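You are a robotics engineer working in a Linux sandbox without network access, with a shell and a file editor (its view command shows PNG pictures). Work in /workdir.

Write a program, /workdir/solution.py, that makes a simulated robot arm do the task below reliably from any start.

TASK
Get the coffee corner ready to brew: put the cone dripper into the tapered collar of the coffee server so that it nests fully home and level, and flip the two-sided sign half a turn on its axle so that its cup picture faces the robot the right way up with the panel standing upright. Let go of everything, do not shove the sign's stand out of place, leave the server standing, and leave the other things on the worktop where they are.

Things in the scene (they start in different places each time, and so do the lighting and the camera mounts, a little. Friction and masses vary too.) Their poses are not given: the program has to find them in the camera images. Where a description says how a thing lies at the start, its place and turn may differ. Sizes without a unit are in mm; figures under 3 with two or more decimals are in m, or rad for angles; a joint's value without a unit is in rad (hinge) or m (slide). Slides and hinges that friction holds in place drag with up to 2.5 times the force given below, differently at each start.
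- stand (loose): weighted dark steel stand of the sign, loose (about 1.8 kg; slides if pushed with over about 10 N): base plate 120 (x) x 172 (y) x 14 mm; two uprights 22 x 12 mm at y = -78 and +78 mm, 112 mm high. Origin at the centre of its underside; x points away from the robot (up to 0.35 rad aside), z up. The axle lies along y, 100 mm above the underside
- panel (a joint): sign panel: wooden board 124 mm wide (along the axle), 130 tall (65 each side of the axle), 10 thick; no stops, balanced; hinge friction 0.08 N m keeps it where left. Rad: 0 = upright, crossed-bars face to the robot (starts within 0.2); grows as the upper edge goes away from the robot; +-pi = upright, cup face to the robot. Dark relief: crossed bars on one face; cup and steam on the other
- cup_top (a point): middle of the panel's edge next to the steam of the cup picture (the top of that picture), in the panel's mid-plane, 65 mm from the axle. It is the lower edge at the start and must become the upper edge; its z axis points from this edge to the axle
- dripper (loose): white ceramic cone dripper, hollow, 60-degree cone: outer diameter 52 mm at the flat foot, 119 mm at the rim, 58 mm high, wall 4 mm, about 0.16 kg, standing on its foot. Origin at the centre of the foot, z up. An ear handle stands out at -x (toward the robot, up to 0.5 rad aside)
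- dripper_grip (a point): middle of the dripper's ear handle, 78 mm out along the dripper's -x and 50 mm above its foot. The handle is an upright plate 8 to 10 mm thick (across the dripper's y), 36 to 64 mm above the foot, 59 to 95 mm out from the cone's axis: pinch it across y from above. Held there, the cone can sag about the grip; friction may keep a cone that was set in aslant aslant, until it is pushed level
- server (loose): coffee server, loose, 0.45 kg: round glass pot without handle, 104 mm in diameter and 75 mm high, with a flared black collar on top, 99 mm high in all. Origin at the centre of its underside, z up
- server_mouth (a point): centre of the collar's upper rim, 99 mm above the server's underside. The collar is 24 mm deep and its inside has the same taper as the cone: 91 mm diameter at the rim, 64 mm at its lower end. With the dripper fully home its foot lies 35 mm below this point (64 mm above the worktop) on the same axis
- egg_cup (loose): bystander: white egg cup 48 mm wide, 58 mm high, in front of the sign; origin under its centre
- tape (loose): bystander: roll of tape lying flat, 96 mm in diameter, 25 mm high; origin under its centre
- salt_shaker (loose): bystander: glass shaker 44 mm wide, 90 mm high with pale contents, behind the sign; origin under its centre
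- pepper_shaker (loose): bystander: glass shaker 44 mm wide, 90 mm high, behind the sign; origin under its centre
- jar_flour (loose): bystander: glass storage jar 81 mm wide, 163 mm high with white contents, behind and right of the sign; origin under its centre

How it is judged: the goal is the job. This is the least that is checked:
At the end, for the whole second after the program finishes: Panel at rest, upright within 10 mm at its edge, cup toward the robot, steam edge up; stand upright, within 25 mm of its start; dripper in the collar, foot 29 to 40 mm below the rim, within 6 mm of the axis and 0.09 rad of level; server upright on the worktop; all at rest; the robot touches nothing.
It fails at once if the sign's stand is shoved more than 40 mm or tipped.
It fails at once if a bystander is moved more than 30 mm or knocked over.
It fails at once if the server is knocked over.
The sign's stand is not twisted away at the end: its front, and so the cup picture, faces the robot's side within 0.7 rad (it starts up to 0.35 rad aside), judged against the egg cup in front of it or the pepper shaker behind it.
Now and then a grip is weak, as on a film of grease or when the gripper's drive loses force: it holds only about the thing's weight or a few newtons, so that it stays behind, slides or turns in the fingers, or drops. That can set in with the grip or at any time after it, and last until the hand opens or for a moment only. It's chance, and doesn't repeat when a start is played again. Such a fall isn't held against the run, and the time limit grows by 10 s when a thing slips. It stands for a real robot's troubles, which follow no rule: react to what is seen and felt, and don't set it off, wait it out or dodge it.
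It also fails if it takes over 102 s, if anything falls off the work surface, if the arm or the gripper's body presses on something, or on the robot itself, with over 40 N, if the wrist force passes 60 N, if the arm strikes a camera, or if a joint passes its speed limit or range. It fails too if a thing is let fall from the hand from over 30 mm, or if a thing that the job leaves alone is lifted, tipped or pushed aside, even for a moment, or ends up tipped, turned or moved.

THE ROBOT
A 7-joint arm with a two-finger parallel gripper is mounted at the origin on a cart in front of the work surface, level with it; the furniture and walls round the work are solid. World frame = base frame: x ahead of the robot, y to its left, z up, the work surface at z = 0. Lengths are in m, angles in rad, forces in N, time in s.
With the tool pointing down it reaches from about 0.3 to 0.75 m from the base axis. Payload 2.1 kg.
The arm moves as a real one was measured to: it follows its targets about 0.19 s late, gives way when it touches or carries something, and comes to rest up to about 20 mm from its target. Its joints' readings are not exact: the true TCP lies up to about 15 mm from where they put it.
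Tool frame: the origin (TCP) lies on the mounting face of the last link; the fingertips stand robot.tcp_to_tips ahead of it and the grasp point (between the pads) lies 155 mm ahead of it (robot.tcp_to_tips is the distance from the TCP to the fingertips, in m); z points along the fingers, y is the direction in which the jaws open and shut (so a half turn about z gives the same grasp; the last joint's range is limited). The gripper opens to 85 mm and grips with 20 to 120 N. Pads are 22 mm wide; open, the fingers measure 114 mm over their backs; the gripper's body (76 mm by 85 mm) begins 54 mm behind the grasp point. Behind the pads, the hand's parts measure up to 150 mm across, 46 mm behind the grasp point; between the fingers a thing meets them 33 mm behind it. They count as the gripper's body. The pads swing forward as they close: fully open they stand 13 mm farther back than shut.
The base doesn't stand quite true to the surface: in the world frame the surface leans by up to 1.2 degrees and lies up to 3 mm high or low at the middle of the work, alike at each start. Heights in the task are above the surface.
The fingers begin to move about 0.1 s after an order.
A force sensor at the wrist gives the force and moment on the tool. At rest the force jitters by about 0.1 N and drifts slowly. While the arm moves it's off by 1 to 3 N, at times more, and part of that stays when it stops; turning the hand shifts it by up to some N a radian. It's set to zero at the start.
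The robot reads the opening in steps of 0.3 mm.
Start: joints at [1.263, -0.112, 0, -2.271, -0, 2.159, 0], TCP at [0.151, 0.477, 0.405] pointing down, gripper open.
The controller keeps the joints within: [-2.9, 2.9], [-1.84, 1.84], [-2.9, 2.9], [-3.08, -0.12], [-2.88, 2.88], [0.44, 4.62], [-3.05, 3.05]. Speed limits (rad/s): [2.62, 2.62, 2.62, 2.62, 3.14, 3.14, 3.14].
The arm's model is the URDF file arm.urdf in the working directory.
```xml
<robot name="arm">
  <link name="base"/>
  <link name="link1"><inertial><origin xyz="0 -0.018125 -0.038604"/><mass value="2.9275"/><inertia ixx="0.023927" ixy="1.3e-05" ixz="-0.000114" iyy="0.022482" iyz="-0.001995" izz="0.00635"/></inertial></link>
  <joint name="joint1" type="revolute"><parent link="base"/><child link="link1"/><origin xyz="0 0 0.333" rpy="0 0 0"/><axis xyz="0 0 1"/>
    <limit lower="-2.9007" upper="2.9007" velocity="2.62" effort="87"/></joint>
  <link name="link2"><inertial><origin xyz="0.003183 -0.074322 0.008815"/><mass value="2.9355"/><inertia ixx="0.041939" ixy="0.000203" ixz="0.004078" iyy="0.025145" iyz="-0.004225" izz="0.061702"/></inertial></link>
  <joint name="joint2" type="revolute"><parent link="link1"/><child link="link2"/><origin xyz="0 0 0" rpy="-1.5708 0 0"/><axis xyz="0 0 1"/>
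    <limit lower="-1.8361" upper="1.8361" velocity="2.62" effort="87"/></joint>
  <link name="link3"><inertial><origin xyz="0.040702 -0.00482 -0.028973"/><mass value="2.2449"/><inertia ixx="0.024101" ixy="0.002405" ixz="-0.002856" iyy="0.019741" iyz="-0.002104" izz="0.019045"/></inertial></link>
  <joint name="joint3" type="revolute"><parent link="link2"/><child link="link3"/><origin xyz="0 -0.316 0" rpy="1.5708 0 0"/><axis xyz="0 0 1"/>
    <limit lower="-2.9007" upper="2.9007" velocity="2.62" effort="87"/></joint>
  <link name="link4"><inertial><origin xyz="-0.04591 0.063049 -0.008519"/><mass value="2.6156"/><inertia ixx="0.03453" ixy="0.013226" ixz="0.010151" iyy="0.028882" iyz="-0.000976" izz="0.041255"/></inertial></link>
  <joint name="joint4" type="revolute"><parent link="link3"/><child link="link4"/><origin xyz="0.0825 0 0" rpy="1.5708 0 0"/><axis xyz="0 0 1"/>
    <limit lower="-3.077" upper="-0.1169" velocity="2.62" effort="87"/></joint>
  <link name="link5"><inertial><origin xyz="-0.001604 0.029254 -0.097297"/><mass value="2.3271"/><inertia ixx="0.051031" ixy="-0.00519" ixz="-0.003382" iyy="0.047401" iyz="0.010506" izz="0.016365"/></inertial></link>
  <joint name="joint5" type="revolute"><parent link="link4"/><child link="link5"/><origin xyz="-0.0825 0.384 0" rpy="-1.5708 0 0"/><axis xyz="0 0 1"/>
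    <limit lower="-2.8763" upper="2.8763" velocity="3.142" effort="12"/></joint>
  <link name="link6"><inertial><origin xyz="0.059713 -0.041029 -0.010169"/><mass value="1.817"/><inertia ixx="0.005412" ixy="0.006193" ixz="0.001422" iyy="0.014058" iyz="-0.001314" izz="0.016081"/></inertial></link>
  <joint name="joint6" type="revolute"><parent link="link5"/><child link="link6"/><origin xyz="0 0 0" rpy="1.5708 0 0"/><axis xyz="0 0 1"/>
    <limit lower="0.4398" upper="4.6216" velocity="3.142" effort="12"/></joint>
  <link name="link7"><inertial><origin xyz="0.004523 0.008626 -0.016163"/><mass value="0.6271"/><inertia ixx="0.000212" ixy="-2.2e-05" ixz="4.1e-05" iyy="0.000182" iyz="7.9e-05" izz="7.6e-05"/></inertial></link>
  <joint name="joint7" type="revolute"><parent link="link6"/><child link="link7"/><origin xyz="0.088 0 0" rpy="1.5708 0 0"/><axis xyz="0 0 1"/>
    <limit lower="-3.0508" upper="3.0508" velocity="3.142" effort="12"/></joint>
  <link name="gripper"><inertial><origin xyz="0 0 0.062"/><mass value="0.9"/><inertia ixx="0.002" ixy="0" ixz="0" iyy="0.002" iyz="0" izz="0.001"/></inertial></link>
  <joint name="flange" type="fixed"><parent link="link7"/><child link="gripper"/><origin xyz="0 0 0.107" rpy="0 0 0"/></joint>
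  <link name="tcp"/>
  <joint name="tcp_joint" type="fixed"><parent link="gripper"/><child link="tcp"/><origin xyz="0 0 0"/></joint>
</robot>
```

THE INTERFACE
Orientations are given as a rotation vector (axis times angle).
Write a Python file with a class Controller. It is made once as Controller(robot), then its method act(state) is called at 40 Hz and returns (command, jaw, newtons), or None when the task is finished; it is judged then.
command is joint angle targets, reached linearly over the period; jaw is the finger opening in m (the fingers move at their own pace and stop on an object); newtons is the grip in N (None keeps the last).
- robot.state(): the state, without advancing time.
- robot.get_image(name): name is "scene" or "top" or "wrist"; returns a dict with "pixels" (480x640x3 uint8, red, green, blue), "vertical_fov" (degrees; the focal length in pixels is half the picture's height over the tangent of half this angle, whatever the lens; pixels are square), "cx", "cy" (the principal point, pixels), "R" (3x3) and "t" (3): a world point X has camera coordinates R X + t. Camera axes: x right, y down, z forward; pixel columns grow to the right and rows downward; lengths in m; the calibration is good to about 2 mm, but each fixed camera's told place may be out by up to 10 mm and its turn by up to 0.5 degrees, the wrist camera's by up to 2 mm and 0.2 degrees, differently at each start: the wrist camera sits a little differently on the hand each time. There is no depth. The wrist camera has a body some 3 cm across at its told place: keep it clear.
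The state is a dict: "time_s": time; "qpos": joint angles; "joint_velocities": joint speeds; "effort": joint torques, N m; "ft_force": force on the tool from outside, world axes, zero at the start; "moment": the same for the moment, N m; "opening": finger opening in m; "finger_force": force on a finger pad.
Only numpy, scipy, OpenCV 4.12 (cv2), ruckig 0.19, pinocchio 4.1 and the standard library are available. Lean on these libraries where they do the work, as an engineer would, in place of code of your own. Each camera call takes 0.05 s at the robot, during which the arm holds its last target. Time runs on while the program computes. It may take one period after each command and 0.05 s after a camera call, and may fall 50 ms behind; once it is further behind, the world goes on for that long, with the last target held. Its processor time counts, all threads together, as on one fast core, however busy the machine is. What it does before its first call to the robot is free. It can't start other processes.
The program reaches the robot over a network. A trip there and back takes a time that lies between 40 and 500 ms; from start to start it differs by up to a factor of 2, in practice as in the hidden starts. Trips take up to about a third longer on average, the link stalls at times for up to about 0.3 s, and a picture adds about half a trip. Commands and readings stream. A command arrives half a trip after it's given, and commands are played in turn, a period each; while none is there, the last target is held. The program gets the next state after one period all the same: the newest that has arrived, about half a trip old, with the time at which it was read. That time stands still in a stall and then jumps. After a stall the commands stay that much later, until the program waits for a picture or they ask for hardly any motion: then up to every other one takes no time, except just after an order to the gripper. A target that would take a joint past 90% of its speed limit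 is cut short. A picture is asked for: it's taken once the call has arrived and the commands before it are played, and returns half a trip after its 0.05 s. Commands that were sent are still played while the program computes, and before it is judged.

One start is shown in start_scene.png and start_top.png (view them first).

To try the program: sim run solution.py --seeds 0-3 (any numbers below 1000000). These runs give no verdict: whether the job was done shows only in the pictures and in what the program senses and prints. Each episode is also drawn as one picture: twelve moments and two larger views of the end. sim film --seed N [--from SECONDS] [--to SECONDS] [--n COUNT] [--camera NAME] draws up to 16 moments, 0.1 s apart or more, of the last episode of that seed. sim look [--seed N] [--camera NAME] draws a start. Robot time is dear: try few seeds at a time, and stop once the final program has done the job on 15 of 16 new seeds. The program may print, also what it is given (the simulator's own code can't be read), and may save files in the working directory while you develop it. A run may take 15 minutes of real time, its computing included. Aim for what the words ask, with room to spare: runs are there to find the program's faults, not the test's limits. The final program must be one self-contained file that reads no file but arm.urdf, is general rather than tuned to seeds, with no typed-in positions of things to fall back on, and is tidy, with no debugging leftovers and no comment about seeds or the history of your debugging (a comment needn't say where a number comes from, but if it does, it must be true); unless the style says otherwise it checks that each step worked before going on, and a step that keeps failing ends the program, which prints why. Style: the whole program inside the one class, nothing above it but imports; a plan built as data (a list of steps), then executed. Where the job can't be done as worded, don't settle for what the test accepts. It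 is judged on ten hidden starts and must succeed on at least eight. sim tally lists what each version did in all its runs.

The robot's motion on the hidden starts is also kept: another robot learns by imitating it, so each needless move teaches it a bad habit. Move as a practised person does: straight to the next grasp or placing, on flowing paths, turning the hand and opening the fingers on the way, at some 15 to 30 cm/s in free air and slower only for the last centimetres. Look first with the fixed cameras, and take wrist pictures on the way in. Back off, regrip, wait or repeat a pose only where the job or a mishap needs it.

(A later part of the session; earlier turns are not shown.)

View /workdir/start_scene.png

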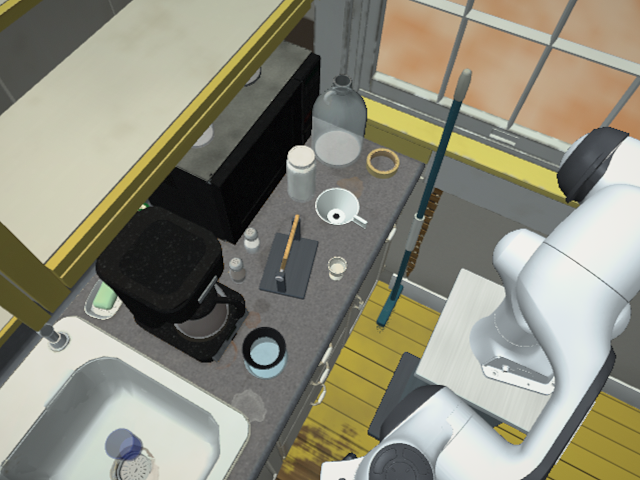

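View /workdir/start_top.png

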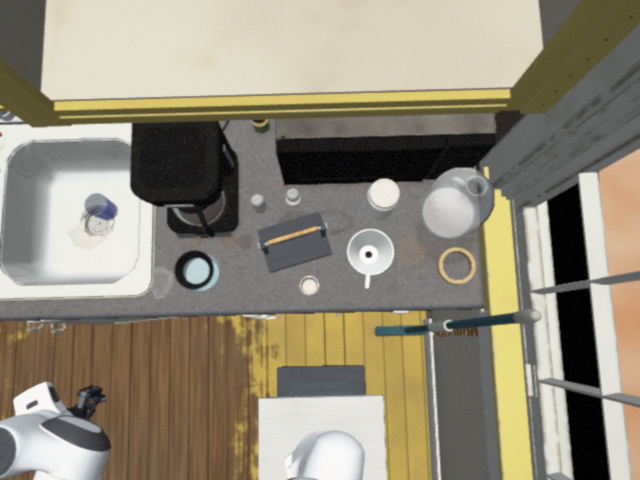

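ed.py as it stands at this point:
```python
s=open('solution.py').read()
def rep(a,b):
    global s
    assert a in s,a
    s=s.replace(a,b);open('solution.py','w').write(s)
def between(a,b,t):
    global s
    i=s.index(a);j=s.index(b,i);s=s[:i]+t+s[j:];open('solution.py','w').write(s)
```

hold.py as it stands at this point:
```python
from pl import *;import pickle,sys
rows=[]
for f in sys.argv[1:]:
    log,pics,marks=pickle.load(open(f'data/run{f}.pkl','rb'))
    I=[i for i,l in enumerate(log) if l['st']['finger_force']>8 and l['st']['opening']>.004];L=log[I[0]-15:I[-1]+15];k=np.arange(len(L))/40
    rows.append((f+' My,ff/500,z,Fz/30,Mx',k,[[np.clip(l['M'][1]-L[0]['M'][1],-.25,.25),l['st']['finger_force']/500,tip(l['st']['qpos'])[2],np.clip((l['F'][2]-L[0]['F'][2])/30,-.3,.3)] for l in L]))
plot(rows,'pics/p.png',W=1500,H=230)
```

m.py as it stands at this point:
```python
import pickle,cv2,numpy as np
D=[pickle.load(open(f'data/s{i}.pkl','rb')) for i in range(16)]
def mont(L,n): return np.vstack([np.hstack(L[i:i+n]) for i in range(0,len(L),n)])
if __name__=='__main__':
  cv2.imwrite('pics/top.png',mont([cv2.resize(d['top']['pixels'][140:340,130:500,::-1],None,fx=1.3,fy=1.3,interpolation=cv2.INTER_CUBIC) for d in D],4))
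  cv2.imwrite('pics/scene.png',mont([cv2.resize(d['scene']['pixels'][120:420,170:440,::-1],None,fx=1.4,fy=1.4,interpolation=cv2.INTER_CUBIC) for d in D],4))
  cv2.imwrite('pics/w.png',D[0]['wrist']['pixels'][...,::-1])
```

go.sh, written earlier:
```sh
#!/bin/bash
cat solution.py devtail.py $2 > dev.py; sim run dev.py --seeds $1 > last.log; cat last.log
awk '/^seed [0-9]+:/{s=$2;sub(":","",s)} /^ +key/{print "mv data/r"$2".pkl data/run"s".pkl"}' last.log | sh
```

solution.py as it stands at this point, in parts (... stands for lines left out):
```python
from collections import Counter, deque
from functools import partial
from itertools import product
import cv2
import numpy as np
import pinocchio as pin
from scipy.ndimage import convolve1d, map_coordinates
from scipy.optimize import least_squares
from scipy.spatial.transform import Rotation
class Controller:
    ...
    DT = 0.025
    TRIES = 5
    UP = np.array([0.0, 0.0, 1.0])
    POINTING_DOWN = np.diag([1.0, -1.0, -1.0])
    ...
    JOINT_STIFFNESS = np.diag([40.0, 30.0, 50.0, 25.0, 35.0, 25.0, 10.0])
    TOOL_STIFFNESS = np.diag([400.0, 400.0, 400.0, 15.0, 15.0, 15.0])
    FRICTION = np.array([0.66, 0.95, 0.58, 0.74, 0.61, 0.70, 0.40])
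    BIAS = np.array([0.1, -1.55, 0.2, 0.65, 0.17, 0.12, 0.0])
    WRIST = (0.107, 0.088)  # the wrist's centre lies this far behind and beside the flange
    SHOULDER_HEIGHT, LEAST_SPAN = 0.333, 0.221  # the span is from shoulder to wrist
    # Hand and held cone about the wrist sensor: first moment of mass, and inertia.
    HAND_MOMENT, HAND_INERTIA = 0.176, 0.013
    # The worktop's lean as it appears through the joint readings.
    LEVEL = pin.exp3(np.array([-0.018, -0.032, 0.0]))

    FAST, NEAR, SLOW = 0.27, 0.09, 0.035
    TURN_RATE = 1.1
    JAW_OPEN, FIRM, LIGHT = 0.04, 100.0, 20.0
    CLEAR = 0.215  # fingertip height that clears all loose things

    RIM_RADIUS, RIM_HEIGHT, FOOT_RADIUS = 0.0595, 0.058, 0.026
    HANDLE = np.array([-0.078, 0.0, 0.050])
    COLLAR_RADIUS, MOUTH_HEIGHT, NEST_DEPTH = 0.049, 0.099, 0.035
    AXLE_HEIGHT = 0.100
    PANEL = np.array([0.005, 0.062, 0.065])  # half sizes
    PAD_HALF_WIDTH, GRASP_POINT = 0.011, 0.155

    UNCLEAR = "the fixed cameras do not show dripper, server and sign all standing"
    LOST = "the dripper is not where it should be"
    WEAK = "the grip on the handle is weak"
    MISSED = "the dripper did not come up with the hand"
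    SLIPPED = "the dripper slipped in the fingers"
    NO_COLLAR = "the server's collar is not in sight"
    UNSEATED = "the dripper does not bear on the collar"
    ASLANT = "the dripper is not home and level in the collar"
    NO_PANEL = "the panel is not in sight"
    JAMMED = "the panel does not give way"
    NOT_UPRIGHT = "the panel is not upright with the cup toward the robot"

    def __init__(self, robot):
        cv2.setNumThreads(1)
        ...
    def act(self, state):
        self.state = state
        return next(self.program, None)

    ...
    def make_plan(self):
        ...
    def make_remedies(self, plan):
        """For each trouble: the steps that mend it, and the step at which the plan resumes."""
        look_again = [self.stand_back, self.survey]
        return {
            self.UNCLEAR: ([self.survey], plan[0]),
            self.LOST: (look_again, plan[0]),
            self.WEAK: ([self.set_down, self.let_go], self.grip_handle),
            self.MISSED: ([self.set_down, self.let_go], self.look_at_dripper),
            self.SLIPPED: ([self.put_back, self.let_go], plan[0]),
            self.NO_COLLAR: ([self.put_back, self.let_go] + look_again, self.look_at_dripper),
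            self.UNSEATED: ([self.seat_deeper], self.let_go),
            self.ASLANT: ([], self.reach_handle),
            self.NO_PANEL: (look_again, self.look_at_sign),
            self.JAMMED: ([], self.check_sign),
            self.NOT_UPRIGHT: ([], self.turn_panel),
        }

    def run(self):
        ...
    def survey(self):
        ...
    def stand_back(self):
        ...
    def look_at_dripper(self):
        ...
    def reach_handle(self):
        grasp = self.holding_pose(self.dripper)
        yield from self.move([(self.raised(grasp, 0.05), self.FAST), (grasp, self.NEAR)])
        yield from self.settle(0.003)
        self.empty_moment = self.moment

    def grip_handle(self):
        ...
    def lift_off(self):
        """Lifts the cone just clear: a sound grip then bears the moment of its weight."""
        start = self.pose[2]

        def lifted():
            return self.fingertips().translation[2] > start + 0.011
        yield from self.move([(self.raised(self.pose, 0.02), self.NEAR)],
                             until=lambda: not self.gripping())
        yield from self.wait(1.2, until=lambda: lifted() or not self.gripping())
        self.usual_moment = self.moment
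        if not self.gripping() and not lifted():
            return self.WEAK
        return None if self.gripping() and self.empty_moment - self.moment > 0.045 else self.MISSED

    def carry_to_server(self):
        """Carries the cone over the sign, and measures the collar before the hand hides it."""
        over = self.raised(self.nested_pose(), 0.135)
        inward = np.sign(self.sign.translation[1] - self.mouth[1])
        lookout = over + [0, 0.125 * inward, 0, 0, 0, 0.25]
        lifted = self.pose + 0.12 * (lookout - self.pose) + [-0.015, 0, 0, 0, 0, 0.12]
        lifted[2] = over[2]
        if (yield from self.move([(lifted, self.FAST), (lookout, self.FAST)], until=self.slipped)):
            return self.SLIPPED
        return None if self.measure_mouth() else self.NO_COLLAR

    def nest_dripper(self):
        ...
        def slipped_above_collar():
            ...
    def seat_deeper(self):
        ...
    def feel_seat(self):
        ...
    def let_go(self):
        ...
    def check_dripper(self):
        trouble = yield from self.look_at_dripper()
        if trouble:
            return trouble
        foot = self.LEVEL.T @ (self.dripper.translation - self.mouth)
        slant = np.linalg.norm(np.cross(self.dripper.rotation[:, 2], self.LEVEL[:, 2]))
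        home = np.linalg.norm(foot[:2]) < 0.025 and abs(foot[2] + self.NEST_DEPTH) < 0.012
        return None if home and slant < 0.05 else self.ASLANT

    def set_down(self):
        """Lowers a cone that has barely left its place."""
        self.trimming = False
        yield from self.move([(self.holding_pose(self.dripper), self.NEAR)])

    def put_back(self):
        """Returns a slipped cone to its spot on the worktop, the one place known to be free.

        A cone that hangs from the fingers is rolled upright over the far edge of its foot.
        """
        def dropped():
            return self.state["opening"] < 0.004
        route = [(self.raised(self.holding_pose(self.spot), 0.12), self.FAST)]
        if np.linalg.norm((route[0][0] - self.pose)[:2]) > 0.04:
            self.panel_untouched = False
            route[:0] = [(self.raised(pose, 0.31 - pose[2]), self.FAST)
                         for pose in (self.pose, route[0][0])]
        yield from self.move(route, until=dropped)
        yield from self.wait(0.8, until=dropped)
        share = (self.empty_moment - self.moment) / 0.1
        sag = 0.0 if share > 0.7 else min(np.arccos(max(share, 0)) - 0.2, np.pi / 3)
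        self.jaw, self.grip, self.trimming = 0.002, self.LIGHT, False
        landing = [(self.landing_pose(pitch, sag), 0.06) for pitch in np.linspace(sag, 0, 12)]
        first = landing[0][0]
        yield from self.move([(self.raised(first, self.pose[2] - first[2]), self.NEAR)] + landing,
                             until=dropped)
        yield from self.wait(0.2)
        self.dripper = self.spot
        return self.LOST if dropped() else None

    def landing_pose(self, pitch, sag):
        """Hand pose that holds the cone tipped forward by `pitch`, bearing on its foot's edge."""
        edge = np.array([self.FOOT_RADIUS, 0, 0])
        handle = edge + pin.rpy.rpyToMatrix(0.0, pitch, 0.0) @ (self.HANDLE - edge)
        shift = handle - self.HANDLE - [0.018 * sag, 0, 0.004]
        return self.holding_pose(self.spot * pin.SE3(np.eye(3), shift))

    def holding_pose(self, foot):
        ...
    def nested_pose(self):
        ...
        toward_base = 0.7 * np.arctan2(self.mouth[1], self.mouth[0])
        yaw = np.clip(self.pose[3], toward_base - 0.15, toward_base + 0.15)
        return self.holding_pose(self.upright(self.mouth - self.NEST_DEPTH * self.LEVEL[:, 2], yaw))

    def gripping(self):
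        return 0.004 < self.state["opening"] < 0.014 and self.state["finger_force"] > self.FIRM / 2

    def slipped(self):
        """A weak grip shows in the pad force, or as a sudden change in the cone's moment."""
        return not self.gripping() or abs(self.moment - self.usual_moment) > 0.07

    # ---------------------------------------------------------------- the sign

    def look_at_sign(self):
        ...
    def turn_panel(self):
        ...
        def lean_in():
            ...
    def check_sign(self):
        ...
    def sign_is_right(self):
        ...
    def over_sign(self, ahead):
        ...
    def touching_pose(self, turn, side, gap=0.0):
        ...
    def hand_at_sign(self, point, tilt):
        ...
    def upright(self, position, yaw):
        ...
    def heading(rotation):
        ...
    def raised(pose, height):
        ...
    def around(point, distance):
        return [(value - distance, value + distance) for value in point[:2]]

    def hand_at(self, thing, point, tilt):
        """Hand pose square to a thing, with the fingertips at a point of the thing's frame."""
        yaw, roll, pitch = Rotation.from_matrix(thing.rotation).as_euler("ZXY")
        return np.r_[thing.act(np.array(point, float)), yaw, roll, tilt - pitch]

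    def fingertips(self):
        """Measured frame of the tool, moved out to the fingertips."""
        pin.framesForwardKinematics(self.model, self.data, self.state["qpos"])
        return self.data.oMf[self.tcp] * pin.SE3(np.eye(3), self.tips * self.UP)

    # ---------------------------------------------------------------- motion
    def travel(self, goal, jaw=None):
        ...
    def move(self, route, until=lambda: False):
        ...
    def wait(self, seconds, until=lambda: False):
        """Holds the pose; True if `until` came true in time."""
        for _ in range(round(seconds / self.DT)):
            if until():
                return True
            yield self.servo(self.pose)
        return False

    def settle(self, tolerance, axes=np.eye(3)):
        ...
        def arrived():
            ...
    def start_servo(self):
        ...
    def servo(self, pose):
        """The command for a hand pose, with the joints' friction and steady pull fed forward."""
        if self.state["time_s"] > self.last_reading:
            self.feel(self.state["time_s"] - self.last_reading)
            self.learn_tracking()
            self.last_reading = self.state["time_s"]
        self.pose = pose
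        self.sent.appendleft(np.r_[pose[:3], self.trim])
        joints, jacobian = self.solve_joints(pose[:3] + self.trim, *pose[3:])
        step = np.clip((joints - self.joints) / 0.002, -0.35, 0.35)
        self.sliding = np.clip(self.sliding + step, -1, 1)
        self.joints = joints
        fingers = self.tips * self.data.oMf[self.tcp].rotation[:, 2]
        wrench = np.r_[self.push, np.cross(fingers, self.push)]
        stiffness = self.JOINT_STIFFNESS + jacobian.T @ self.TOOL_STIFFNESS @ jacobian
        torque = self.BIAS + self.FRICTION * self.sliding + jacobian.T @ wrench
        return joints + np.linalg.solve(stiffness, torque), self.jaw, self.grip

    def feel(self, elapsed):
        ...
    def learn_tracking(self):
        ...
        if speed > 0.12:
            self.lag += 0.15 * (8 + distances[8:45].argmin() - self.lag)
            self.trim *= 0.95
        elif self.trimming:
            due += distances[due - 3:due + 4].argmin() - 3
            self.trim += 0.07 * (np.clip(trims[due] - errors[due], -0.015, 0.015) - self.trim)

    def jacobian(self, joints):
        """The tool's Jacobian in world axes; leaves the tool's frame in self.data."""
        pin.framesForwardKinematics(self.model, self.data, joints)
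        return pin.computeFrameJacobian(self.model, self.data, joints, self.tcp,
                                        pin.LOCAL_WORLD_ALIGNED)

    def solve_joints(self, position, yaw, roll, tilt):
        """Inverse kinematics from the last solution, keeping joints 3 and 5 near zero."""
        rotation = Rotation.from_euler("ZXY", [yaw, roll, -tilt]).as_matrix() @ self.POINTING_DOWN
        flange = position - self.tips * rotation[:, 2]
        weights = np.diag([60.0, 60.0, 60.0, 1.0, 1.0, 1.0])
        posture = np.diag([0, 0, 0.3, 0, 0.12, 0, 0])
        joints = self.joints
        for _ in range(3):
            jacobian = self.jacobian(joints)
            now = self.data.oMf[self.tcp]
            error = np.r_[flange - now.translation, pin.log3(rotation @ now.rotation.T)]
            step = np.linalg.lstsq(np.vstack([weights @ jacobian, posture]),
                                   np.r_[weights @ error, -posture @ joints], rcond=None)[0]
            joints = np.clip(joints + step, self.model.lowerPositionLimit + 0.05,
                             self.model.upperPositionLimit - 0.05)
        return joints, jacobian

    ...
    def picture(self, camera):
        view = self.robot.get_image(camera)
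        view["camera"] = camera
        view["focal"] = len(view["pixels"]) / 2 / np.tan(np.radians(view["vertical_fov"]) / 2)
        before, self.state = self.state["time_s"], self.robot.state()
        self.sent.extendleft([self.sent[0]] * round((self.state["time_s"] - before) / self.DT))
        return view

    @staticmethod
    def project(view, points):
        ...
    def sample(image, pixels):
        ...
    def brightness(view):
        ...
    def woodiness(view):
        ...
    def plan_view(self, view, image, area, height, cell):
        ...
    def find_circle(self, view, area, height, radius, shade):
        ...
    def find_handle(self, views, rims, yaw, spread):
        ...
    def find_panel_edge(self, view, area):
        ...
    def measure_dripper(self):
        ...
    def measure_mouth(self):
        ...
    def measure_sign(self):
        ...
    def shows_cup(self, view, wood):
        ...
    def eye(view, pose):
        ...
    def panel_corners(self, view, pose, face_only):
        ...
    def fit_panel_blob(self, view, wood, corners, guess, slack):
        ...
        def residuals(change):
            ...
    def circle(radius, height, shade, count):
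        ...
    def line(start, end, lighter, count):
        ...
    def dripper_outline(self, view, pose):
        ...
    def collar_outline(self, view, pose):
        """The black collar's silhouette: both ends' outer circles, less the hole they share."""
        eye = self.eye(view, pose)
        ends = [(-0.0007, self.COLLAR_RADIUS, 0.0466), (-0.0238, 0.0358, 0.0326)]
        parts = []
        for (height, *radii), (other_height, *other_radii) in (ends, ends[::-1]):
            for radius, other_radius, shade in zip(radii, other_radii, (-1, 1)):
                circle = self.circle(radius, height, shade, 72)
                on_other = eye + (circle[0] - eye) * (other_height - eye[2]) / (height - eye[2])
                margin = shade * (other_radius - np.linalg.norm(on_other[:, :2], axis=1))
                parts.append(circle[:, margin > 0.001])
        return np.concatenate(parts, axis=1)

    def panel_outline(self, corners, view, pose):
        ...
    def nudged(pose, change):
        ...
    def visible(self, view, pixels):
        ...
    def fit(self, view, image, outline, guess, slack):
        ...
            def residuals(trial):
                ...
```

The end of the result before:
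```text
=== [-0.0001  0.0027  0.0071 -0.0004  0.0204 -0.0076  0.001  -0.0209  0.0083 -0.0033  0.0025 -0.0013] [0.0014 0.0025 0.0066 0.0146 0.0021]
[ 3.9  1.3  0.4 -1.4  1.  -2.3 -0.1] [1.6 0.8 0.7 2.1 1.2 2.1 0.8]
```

```bash
cd /workdir; python3 - <<'E'
from ed import *
rep('''    # The worktop's lean as it appears through the joint readings.
    LEVEL = pin.exp3(np.array([-0.018, -0.032, 0.0]))''','''    # Calibrated with the wrist camera: true joint angles less read ones, and the worktop's lean.
    JOINT_OFFSETS = np.array([0.0, 0.003, 0.007, 0.0, 0.020, -0.008, 0.0])
    LEVEL = pin.exp3(np.array([-0.008, -0.020, 0.0]))''')
rep("        self.state = state\n        return next(self.program, None)\n",'''        self.take_in(state)
        return next(self.program, None)

    def take_in(self, state):
        self.state = dict(state, qpos=state["qpos"] + self.JOINT_OFFSETS)
''')
rep("return joints + np.linalg.solve(stiffness, torque), self.jaw","return joints - self.JOINT_OFFSETS + np.linalg.solve(stiffness, torque), self.jaw")
rep('''        before, self.state = self.state["time_s"], self.robot.state()
''','''        before = self.state["time_s"]
        self.take_in(self.robot.state())
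''')
rep('''/ self.DT))
        return view''','''/ self.DT))
        if camera == "wrist":
            true, read = (self.flange(self.state["qpos"] - off) for off in (0, self.JOINT_OFFSETS))
            frame = pin.SE3(view["R"], view["t"]) * read * true.inverse()
            view["R"], view["t"] = frame.rotation.copy(), frame.translation.copy()
        return view''')
between("    def fingertips","    # ------",'''    def flange(self, joints):
        pin.framesForwardKinematics(self.model, self.data, joints)
        return self.data.oMf[self.tcp].copy()

    def jacobian(self, joints):
        return pin.computeFrameJacobian(self.model, self.data, joints, self.tcp,
                                        pin.LOCAL_WORLD_ALIGNED)

    def fingertips(self):
        """Measured frame of the tool, moved out to the fingertips."""
        return self.flange(self.state["qpos"]) * pin.SE3(np.eye(3), self.tips * self.UP)

''')
between('''    def jacobian(self, joints):
        """The''',"    def solve_joints","")
rep("now = self.data.oMf[self.tcp]","now = self.flange(joints)")
rep("self.data.oMf[self.tcp].rotation[:, 2]","self.flange(joints).rotation[:, 2]")
rep("= 0.049, 0.099","= 0.0492, 0.099");rep("0.0466), (-0.0238, 0.0358, 0.0326)","0.0469), (-0.0238, 0.036, 0.0328)")
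rep("[0.018 * sag, 0, 0.004]","[0.018 * sag, 0, 0.001 + 0.003 * sag]")
rep("self.ASLANT: ([], self.reach_handle),","self.ASLANT: ([self.reach_handle, self.grip_handle, self.level_dripper], self.let_go),\n            self.OUTSIDE: ([], self.reach_handle),")
rep('''    ASLANT = "the dripper is not home and level in the collar"''','''    ASLANT = "the dripper sits aslant in the collar"
    OUTSIDE = "the dripper is not in the collar"''')
between("        foot = self.LEVEL.T","    def set_down",'''        middle = self.dripper.act(self.NEST_DEPTH * self.UP)
        if np.any(abs(middle - self.mouth) > [0.025, 0.025, 0.012]):
            return self.OUTSIDE
        self.mouth = middle
        slant = np.linalg.norm(np.cross(self.dripper.rotation[:, 2], self.LEVEL[:, 2]))
        return None if slant < 0.045 else self.ASLANT

    def level_dripper(self):
        """Eases an aslant cone out of the taper, turning it level, and sets it in again."""
        home = self.nested_pose()
        self.carrying_force = self.empty_force - self.DRIPPER_WEIGHT
        yield from self.move([(self.raised(home, 0.018), self.NEAR),
                              (self.raised(home, -0.007), self.SLOW)])
        return (yield from self.feel_seat())

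''')
rep("        self.empty_moment = self.moment\n","        self.empty_moment, self.empty_force = self.moment, self.force[2]\n")
rep("    HANDLE = np","    DRIPPER_WEIGHT, DRIPPER_MOMENT = 1.6, 0.1  # the moment is about the handle\n    HANDLE = np")
rep("- self.moment) / 0.1","- self.moment) / self.DRIPPER_MOMENT")
between("        start = self.pose[2]\n","    def carry_to_server",'''        start = self.pose[2]

        def lifted():
            return self.fingertips().translation[2] > start + 0.008

        def borne():
            return lifted() and self.borne_share() > 0.45
        yield from self.move([(self.raised(self.pose, 0.02), self.NEAR)],
                             until=lambda: not self.gripping())
        yield from self.wait(1.0, until=lambda: borne() or not self.gripping())
        self.usual_moment = self.moment
        if self.gripping() and borne():
            return None
        return self.MISSED if lifted() else self.WEAK

''')
rep("        share = (self.empty_moment - self.moment) / self.DRIPPER_MOMENT\n","        share = self.borne_share()\n")
rep("    def slipped(self):",'''    def borne_share(self):
        """How much of a level cone's moment the fingers bear; valid with the hand as it gripped."""
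        return (self.empty_moment - self.moment) / self.DRIPPER_MOMENT

    def slipped(self):''')
E
. t.sh; t 8 "'carry_to_server',35,30,.0019,True"; t 9 "'carry_to_server',50,9999,.00175,True";python3 hold.py 8 9
```

View /workdir/pics/p.png

```text
seed 8: ran (20.12 s, 0.92 s of it while the program computed)
  peaks : {'wrist_N': 3.04, 'joint_speed': 0.3}
    0.7 survey [0.449 0.212 0.   ] -0.84 [ 0.501 -0.215  0.099] [ 0.559 -0.017  0.1  ] 0.20
    3.7 look_at_dripper  [dripper [ 0.4496  0.2191 -0.0061] 0.99]
    7.0 lift_off M 0.089
    TAMPER
    8.3 carry_to_server minM 0.017
    carry_to_server: the dripper slipped in the fingers
    9.3 put_back 
    put_back: the dripper is not where it should be
    11.5 stand_back 
    13.1 survey 
    survey: the fixed cameras do not show dripper, server and sign all standing
    14.4 survey 
    survey: the fixed cameras do not show dripper, server and sign all standing
    15.8 survey 
    survey: the fixed cameras do not show dripper, server and sign all standing
    17.1 survey 
    survey: the fixed cameras do not show dripper, server and sign all standing
    18.6 survey 
    Stopped: survey keeps failing: the fixed cameras do not show dripper, server and sign all standing
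1 run
seed 9: ran (41.54 s, 0.96 s of it while the program computed)
  peaks : {'wrist_N': 5.6, 'joint_speed': 0.37}
    0.7 survey [ 0.492 -0.192  0.   ] -0.60 [0.485 0.32  0.099] [0.4675 0.0595 0.1   ] 0.20
    3.8 look_at_sign turn -0.083 cup False [panel [0.4661 0.0516 0.0958] 1.00]
    10.2 check_sign turn -0.030 cup True [panel [0.4659 0.0519 0.096 ] 1.00]
    11.9 look_at_dripper  [dripper [ 0.4945 -0.1999 -0.0013] 0.91]
    15.4 lift_off M 0.110
    TAMPER
    17.1 carry_to_server minM 0.024
    carry_to_server: the dripper slipped in the fingers
    24.8 put_back 
    27.4 look_at_sign turn -0.028 cup True [panel [0.466  0.0521 0.0955] 0.99]
    27.4 check_sign turn -0.028 cup True
    29.2 look_at_dripper  [dripper [ 0.4137 -0.2615 -0.0071] 0.15]
    look_at_dripper: the dripper is not where it should be
    32.3 stand_back 
    33.9 survey 
    survey: the fixed cameras do not show dripper, server and sign all standing
    35.4 survey 
    survey: the fixed cameras do not show dripper, server and sign all standing
    37.0 survey 
    survey: the fixed cameras do not show dripper, server and sign all standing
    38.5 survey 
    survey: the fixed cameras do not show dripper, server and sign all standing
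    40.0 survey 
    Stopped: survey keeps failing: the fixed cameras do not show dripper, server and sign all standing
1 run
```

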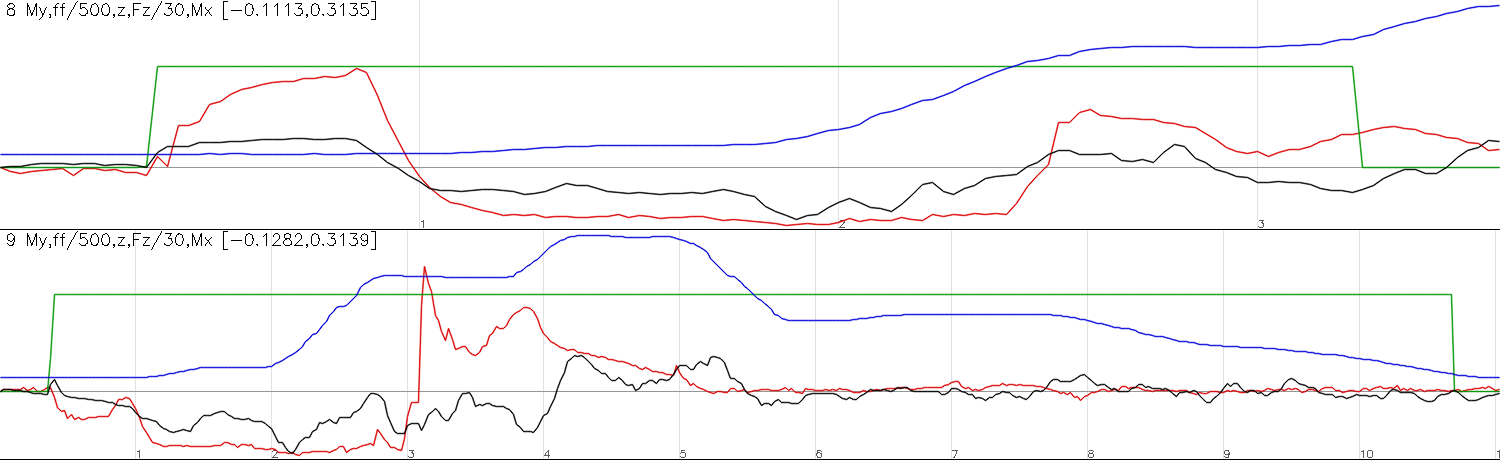

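```bash
cd /workdir; cp data/run8.pkl data/drop8.pkl; cp data/run9.pkl data/drop9.pkl; cat > last.py <<'E'
from m import *;import sys
L=[]
for f in sys.argv[1:]:
    P=[v for v in pickle.load(open(f'data/{f}.pkl','rb'))[1] if v['camera']!='wrist']
    L+=[cv2.resize(P[-2]['pixels'][110:370,130:500,::-1],None,fx=2.3,fy=2.3),cv2.resize(P[-1]['pixels'][150:410,120:490,::-1],None,fx=2.3,fy=2.3)]
cv2.imwrite('pics/z.png',mont(L,2))
E
python3 last.py drop8 drop9
```

View /workdir/pics/z.png

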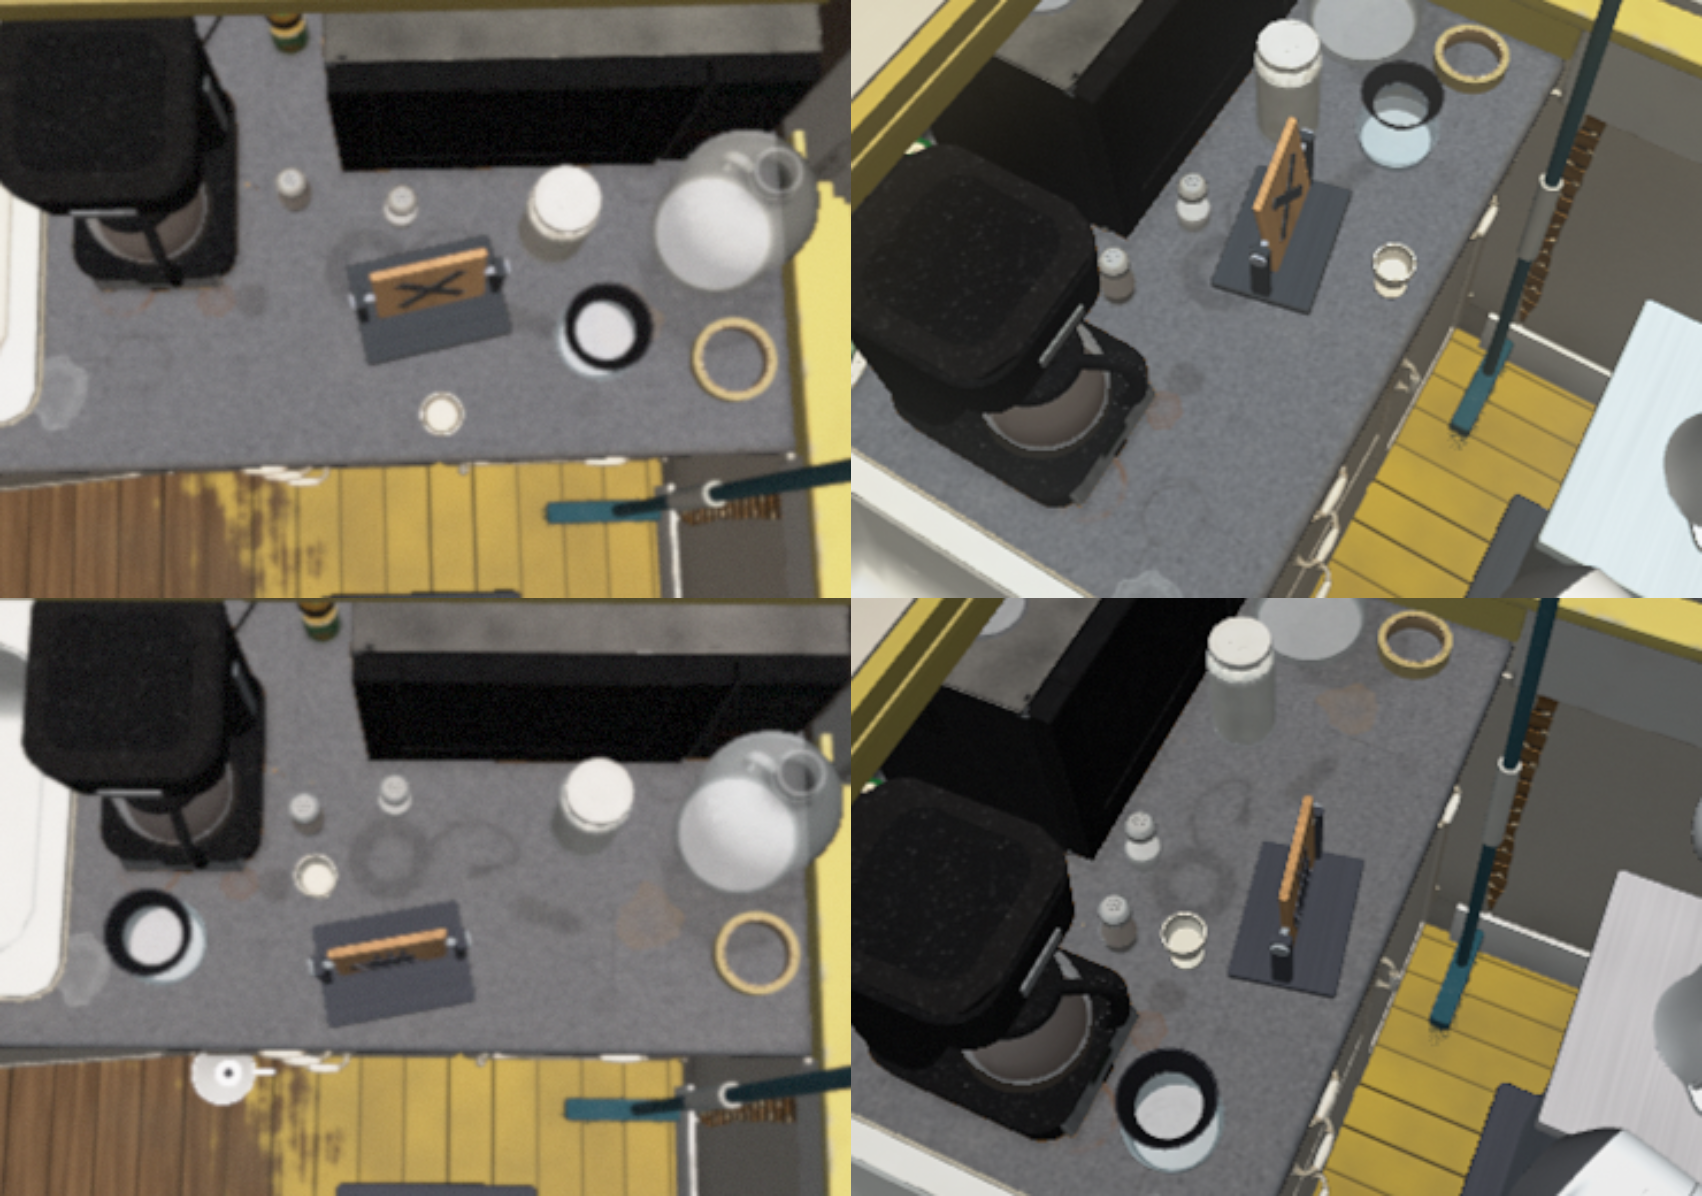

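```bash
cd /workdir; python3 - <<'E'
from ed import *
between("        lookout = over +","        lifted[2] = over[2]",'''        to_lane = np.clip(self.LANE - np.r_[self.dripper.translation[0], self.mouth[0]], -0.01, 0.03)
        lookout = over + [max(to_lane[1], 0), 0.125 * inward, 0, 0, 0, 0.25]
        lifted = self.pose + 0.12 * (lookout - self.pose) + [to_lane[0], 0, 0, 0, 0, 0.12]
''')
rep("clears all loose things\n","clears all loose things\n    LANE = 0.465  # x at which the cone is carried, between worktop edge and coffee machine\n")
E
. t.sh; t 8 "'carry_to_server',35,6,.0019,True"; t 10 "'nest_dripper',2,8,.0018,True";python3 hold.py 8 10
```

View /workdir/pics/p.png

```text
seed 8: ran (36.76 s, 0.24 s of it while the program computed)
  peaks : {'wrist_N': 17.95, 'joint_speed': 0.34}
    0.7 survey [0.449 0.212 0.   ] -0.84 [ 0.501 -0.215  0.099] [ 0.559 -0.017  0.1  ] 0.20
    3.7 look_at_dripper  [dripper [ 0.4496  0.2191 -0.0061] 0.99]
    7.0 lift_off M 0.089
    TAMPER
    8.3 carry_to_server minM 0.020
    carry_to_server: the dripper slipped in the fingers
    14.8 put_back 
    16.8 look_at_dripper  [dripper [ 0.4568  0.2334 -0.006 ] 0.98]
    20.2 lift_off M 0.097
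    22.9 carry_to_server minM 0.073 [collar [ 0.5033 -0.2104  0.0977] 0.99]
    27.0 look_at_dripper  [dripper [ 0.5054 -0.2115  0.065 ] 0.90]
    27.0 check_dripper rel [ 0.0008 -0.0003 -0.035 ] slant [-0.003   0.0011] [dripper [ 0.5054 -0.2115  0.065 ] 0.90]
    28.5 look_at_sign turn -0.141 cup False [panel [ 0.5538 -0.0137  0.0979] 1.00]
    35.3 check_sign turn -0.014 cup True [panel [ 0.5539 -0.0139  0.0981] 0.99]
    Done: the dripper is nested and the sign shows the cup
1 run
seed 10: ran (21.22 s, 0.98 s of it while the program computed)
  peaks : {'wrist_N': 2.99, 'joint_speed': 0.34}
    0.5 survey [0.437 0.324 0.   ] -0.34 [ 0.474 -0.204  0.099] [0.595  0.0445 0.1   ] -0.25
    3.1 look_at_dripper  [dripper [ 0.4416  0.3191 -0.0084] 0.99]
    6.6 lift_off M 0.090
    9.4 carry_to_server minM 0.066 [collar [ 0.4797 -0.214   0.0984] 0.99]
    TAMPER
    nest_dripper: the dripper slipped in the fingers
    10.3 put_back 
    put_back: the dripper is not where it should be
    13.1 stand_back 
    14.5 survey 
    survey: the fixed cameras do not show dripper, server and sign all standing
    15.8 survey 
    survey: the fixed cameras do not show dripper, server and sign all standing
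    17.2 survey 
    survey: the fixed cameras do not show dripper, server and sign all standing
    18.4 survey 
    survey: the fixed cameras do not show dripper, server and sign all standing
    19.7 survey 
    Stopped: survey keeps failing: the fixed cameras do not show dripper, server and sign all standing
1 run
```

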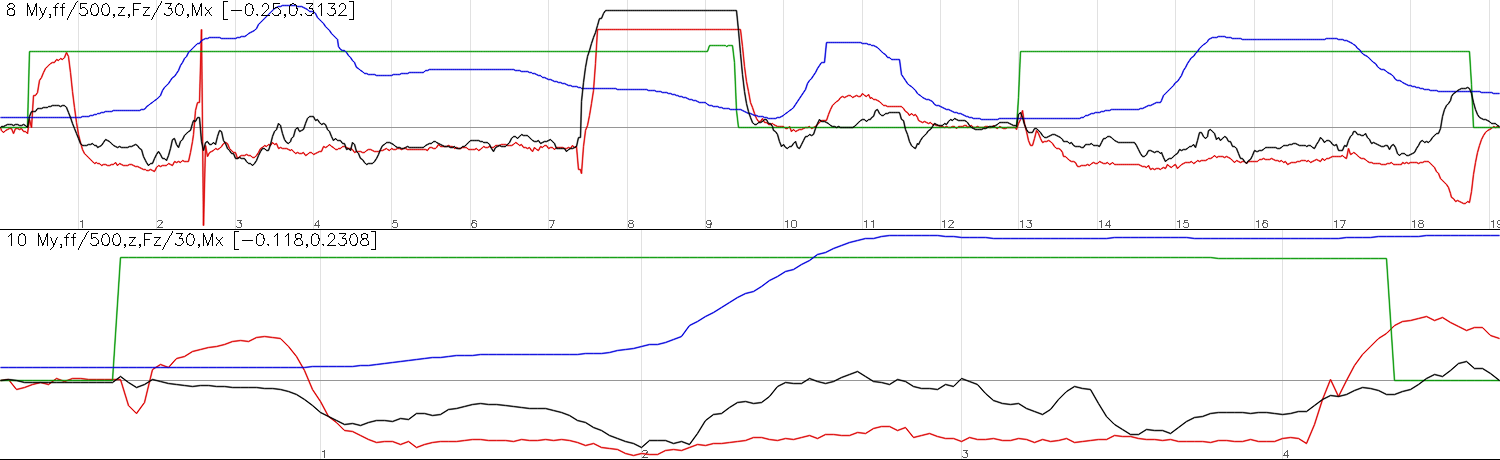

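```bash
cd /workdir; cp data/run10.pkl data/drop10.pkl; python3 last.py drop10; python3 -c "
import pickle
log,_,m=pickle.load(open('data/run8.pkl','rb'))
print([(round(l['st']['true_ff']),round(l['F'][2].item(),1),round(l['M'][1].item(),2)) for l in log[::10] if 'true_ff' in l['st']])"; ./go.sh 20-27 | grep -v -e look_at_dr -e Done | cut -c1-150
```

View /workdir/pics/z.png

```text
[(97, -1.3, -0.08), (1, 0.6, 0.07), (99, -0.5, -0.04), (99, -2.6, -0.06), (99, -2.4, -0.05), (99, 0.1, -0.04), (99, -0.3, -0.05), (99, 0.3, -0.05), (99, -1.2, -0.05), (99, -2.1, -0.05), (99, -2.6, -0.05), (99, -1.7, -0.05), (99, -1.7, -0.05), (99, -1.3, -0.04), (99, -1.7, -0.04), (99, -1.2, -0.05), (99, -2.1, -0.04), (99, -1.0, -0.03), (99, -1.2, -0.05), (99, -1.3, -0.04), (99, -1.8, -0.03), (100, 6.2, 0.07), (100, 10.1, 0.97), (100, 13.6, 1.76), (100, 15.8, 2.17), (103, 16.8, 1.36), (104, 14.6, 1.2)]
seed 20: ran (24.17 s, 0.23 s of it while the program computed)
  peaks : {'wrist_N': 6.22, 'joint_speed': 0.47}
    0.7 survey [ 0.446 -0.158  0.   ] 0.66 [0.44  0.241 0.099] [0.5365 0.0805 0.1   ] -0.00
    4.0 look_at_sign turn 0.045 cup False [panel [0.5463 0.091  0.0969] 1.00]
    10.5 check_sign turn 0.004 cup True [panel [0.546  0.0909 0.0967] 0.99]
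    15.9 lift_off M 0.112
    18.4 carry_to_server minM 0.093 [collar [0.4445 0.2499 0.0953] 1.00]
    22.7 check_dripper rel [ 0.0007 -0.0002 -0.035 ] slant [-0.0005 -0.0019] [dripper [0.4459 0.2507 0.0574] 0.99]
seed 21: ran (24.2 s, 0.25 s of it while the program computed)
  peaks : {'wrist_N': 6.21, 'joint_speed': 0.28}
    0.9 survey [0.443 0.361 0.   ] 0.38 [ 0.463 -0.145  0.099] [0.6145 0.0355 0.1   ] -0.30
    6.8 lift_off M 0.085
    9.7 carry_to_server minM 0.057 [collar [ 0.4621 -0.1482  0.0979] 1.00]
    14.2 check_dripper rel [ 0.0008 -0.0003 -0.035 ] slant [-0.0042  0.0007] [dripper [ 0.4632 -0.1488  0.0613] 0.98]
    16.1 look_at_sign turn -0.048 cup False [panel [0.6096 0.0312 0.0983] 1.00]
    22.7 check_sign turn -0.032 cup True [panel [0.6096 0.0313 0.0981] 0.99]
seed 22: ran (23.36 s, 0.27 s of it while the program computed)
  peaks : {'wrist_N': 5.6, 'joint_speed': 0.35}
    0.7 survey [ 0.481 -0.241  0.   ] -0.52 [0.45  0.24  0.099] [ 0.4855 -0.023   0.1   ] 0.10
    3.9 look_at_sign turn 0.021 cup False [panel [ 0.5017 -0.0251  0.0967] 1.00]
    10.2 check_sign turn 0.054 cup True [panel [ 0.5017 -0.0253  0.0955] 0.97]
    15.1 lift_off M 0.112
    17.7 carry_to_server minM 0.085 [collar [0.461  0.2423 0.0933] 1.00]
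    21.9 check_dripper rel [ 0.0006 -0.0002 -0.035 ] slant [ 0.0025 -0.0031] [dripper [0.4622 0.2423 0.0587] 0.97]
seed 23: ran (24.11 s, 0.23 s of it while the program computed)
  peaks : {'wrist_N': 4.63, 'joint_speed': 0.34}
    0.7 survey [ 0.452 -0.204  0.   ] -0.12 [0.464 0.2   0.099] [ 0.523 -0.017  0.1  ] -0.30
    4.0 look_at_sign turn -0.053 cup False [panel [ 0.5308 -0.0124  0.099 ] 1.00]
    10.6 check_sign turn 0.008 cup True [panel [ 0.5306 -0.0125  0.0987] 1.00]
    16.0 lift_off M 0.126
    18.5 carry_to_server minM 0.126 [collar [0.47   0.2037 0.0969] 0.96]
    22.6 check_dripper rel [ 0.0008 -0.0002 -0.035 ] slant [-0.0018 -0.0016] [dripper [0.4713 0.204  0.0605] 0.91]
seed 24: ran (34.42 s, 0.23 s of it while the program computed)
  peaks : {'wrist_N': 13.55, 'joint_speed': 0.4}
    0.6 survey [0.482 0.219 0.   ] 0.16 [ 0.496 -0.193  0.099] [ 0.433 -0.029  0.1  ] -0.00
    6.0 lift_off M 0.014
    lift_off: the grip on the handle is weak
    6.6 set_down 
    8.8 lift_off M 0.112
    9.3 carry_to_server minM 0.062
    carry_to_server: the dripper slipped in the fingers
    13.3 put_back 
    18.4 lift_off M 0.109
    20.8 carry_to_server minM 0.098 [collar [ 0.5004 -0.2061  0.0977] 0.97]
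    25.0 check_dripper rel [ 0.0008 -0.0004 -0.035 ] slant [-0.0039  0.0037] [dripper [ 0.5019 -0.207   0.063 ] 0.93]
    26.5 look_at_sign turn -0.022 cup False [panel [ 0.4382 -0.0408  0.0944] 0.99]
    32.9 check_sign turn -0.001 cup True [panel [ 0.4367 -0.0407  0.0945] 1.00]
seed 25: ran (22.42 s, 0.27 s of it while the program computed)
  peaks : {'wrist_N': 3.7, 'joint_speed': 0.35}
    0.6 survey [0.474 0.355 0.   ] -0.32 [ 0.464 -0.24   0.099] [0.4675 0.01   0.1   ] -0.10
    6.3 lift_off M 0.112
    9.6 carry_to_server minM 0.108 [collar [ 0.478  -0.2429  0.0996] 0.99]
    13.5 check_dripper rel [ 0.0007 -0.0004 -0.035 ] slant [0.0003 0.0023] [dripper [ 0.4787 -0.2434  0.0642] 0.94]
    15.2 look_at_sign turn 0.198 cup False [panel [0.4968 0.009  0.0962] 0.97]
    20.9 check_sign turn 0.023 cup True [panel [0.4965 0.0094 0.0965] 0.97]
seed 26: ran (25.02 s, 0.25 s of it while the program computed)
  peaks : {'wrist_N': 6.13, 'joint_speed': 0.51}
    0.9 survey [ 0.451 -0.117  0.   ] 0.58 [0.443 0.359 0.099] [0.5005 0.055  0.1   ] 0.15
    4.1 look_at_sign turn -0.119 cup False [panel [0.5093 0.04   0.0971] 0.97]
    10.8 check_sign turn 0.020 cup True [panel [0.5087 0.0411 0.0973] 1.00]
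    16.3 lift_off M 0.101
    19.4 carry_to_server minM 0.070 [collar [0.4548 0.357  0.0907] 0.99]
    23.5 check_dripper rel [ 0.0009 -0.0001 -0.035 ] slant [-0.0066 -0.0052] [dripper [0.4586 0.3583 0.0584] 0.85]
seed 27: ran (24.52 s, 0.17 s of it while the program computed)
  peaks : {'wrist_N': 3.62, 'joint_speed': 0.36}
    0.8 survey [ 0.471 -0.195  0.   ] -0.44 [0.47  0.342 0.099] [0.538  0.0745 0.1   ] -0.10
    3.9 look_at_sign turn -0.169 cup False [panel [0.5298 0.0719 0.0958] 1.00]
    10.5 check_sign turn -0.011 cup True [panel [0.53   0.0718 0.0954] 1.00]
    16.0 lift_off M 0.107
    18.9 carry_to_server minM 0.084 [collar [0.4685 0.3439 0.0928] 1.00]
    23.1 check_dripper rel [ 0.001  -0.0001 -0.035 ] slant [-0.0079 -0.0063] [dripper [0.4711 0.3452 0.0576] 0.98]
8 run
```

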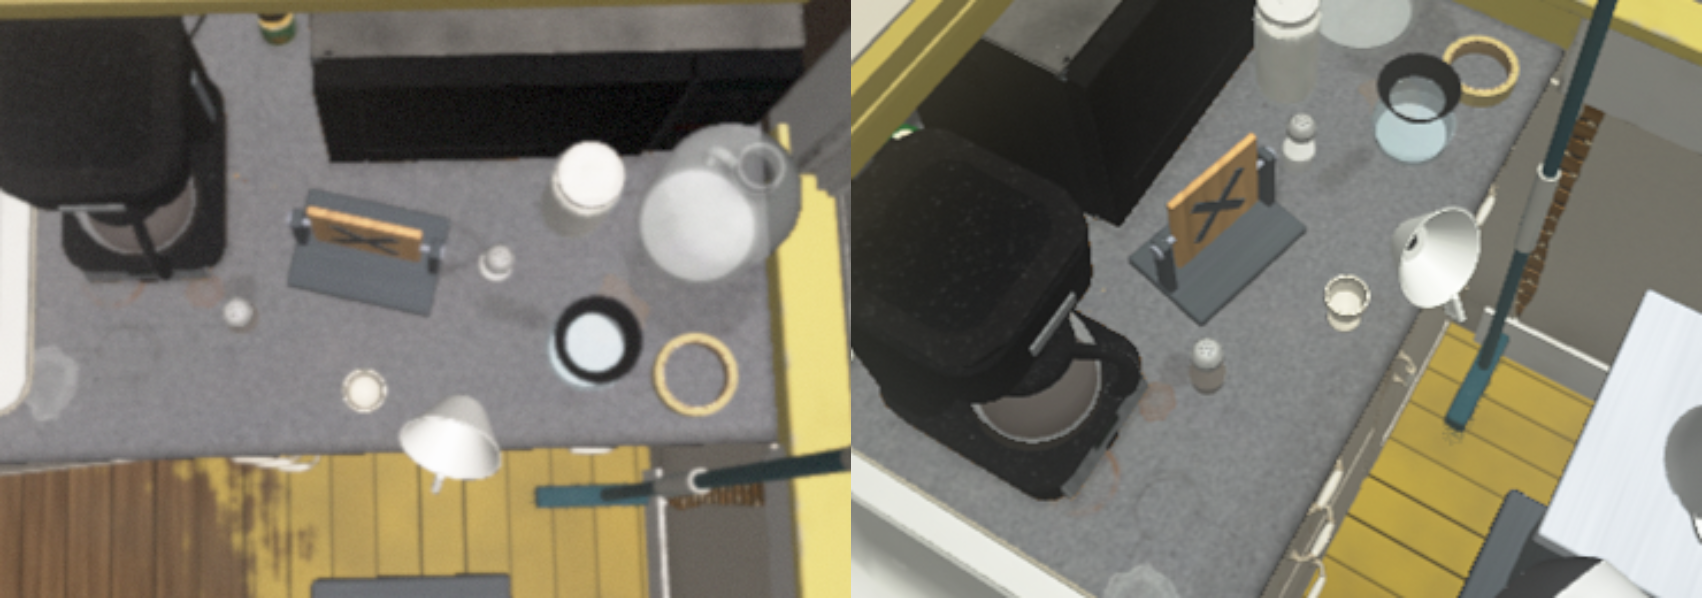

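```bash
cd /workdir; mkdir -p data/b3; cp data/run2?.pkl data/b3; python3 hold.py 24; grep drawn last.log | sed -n 5p; cp $(grep "seed 24 drawn" last.log | awk '{print $5}') pics/z.png
```

View /workdir/pics/p.png

View /workdir/pics/z.png

```text
seed 24 drawn, picture: /workdir/pics/film_49_24.png
```

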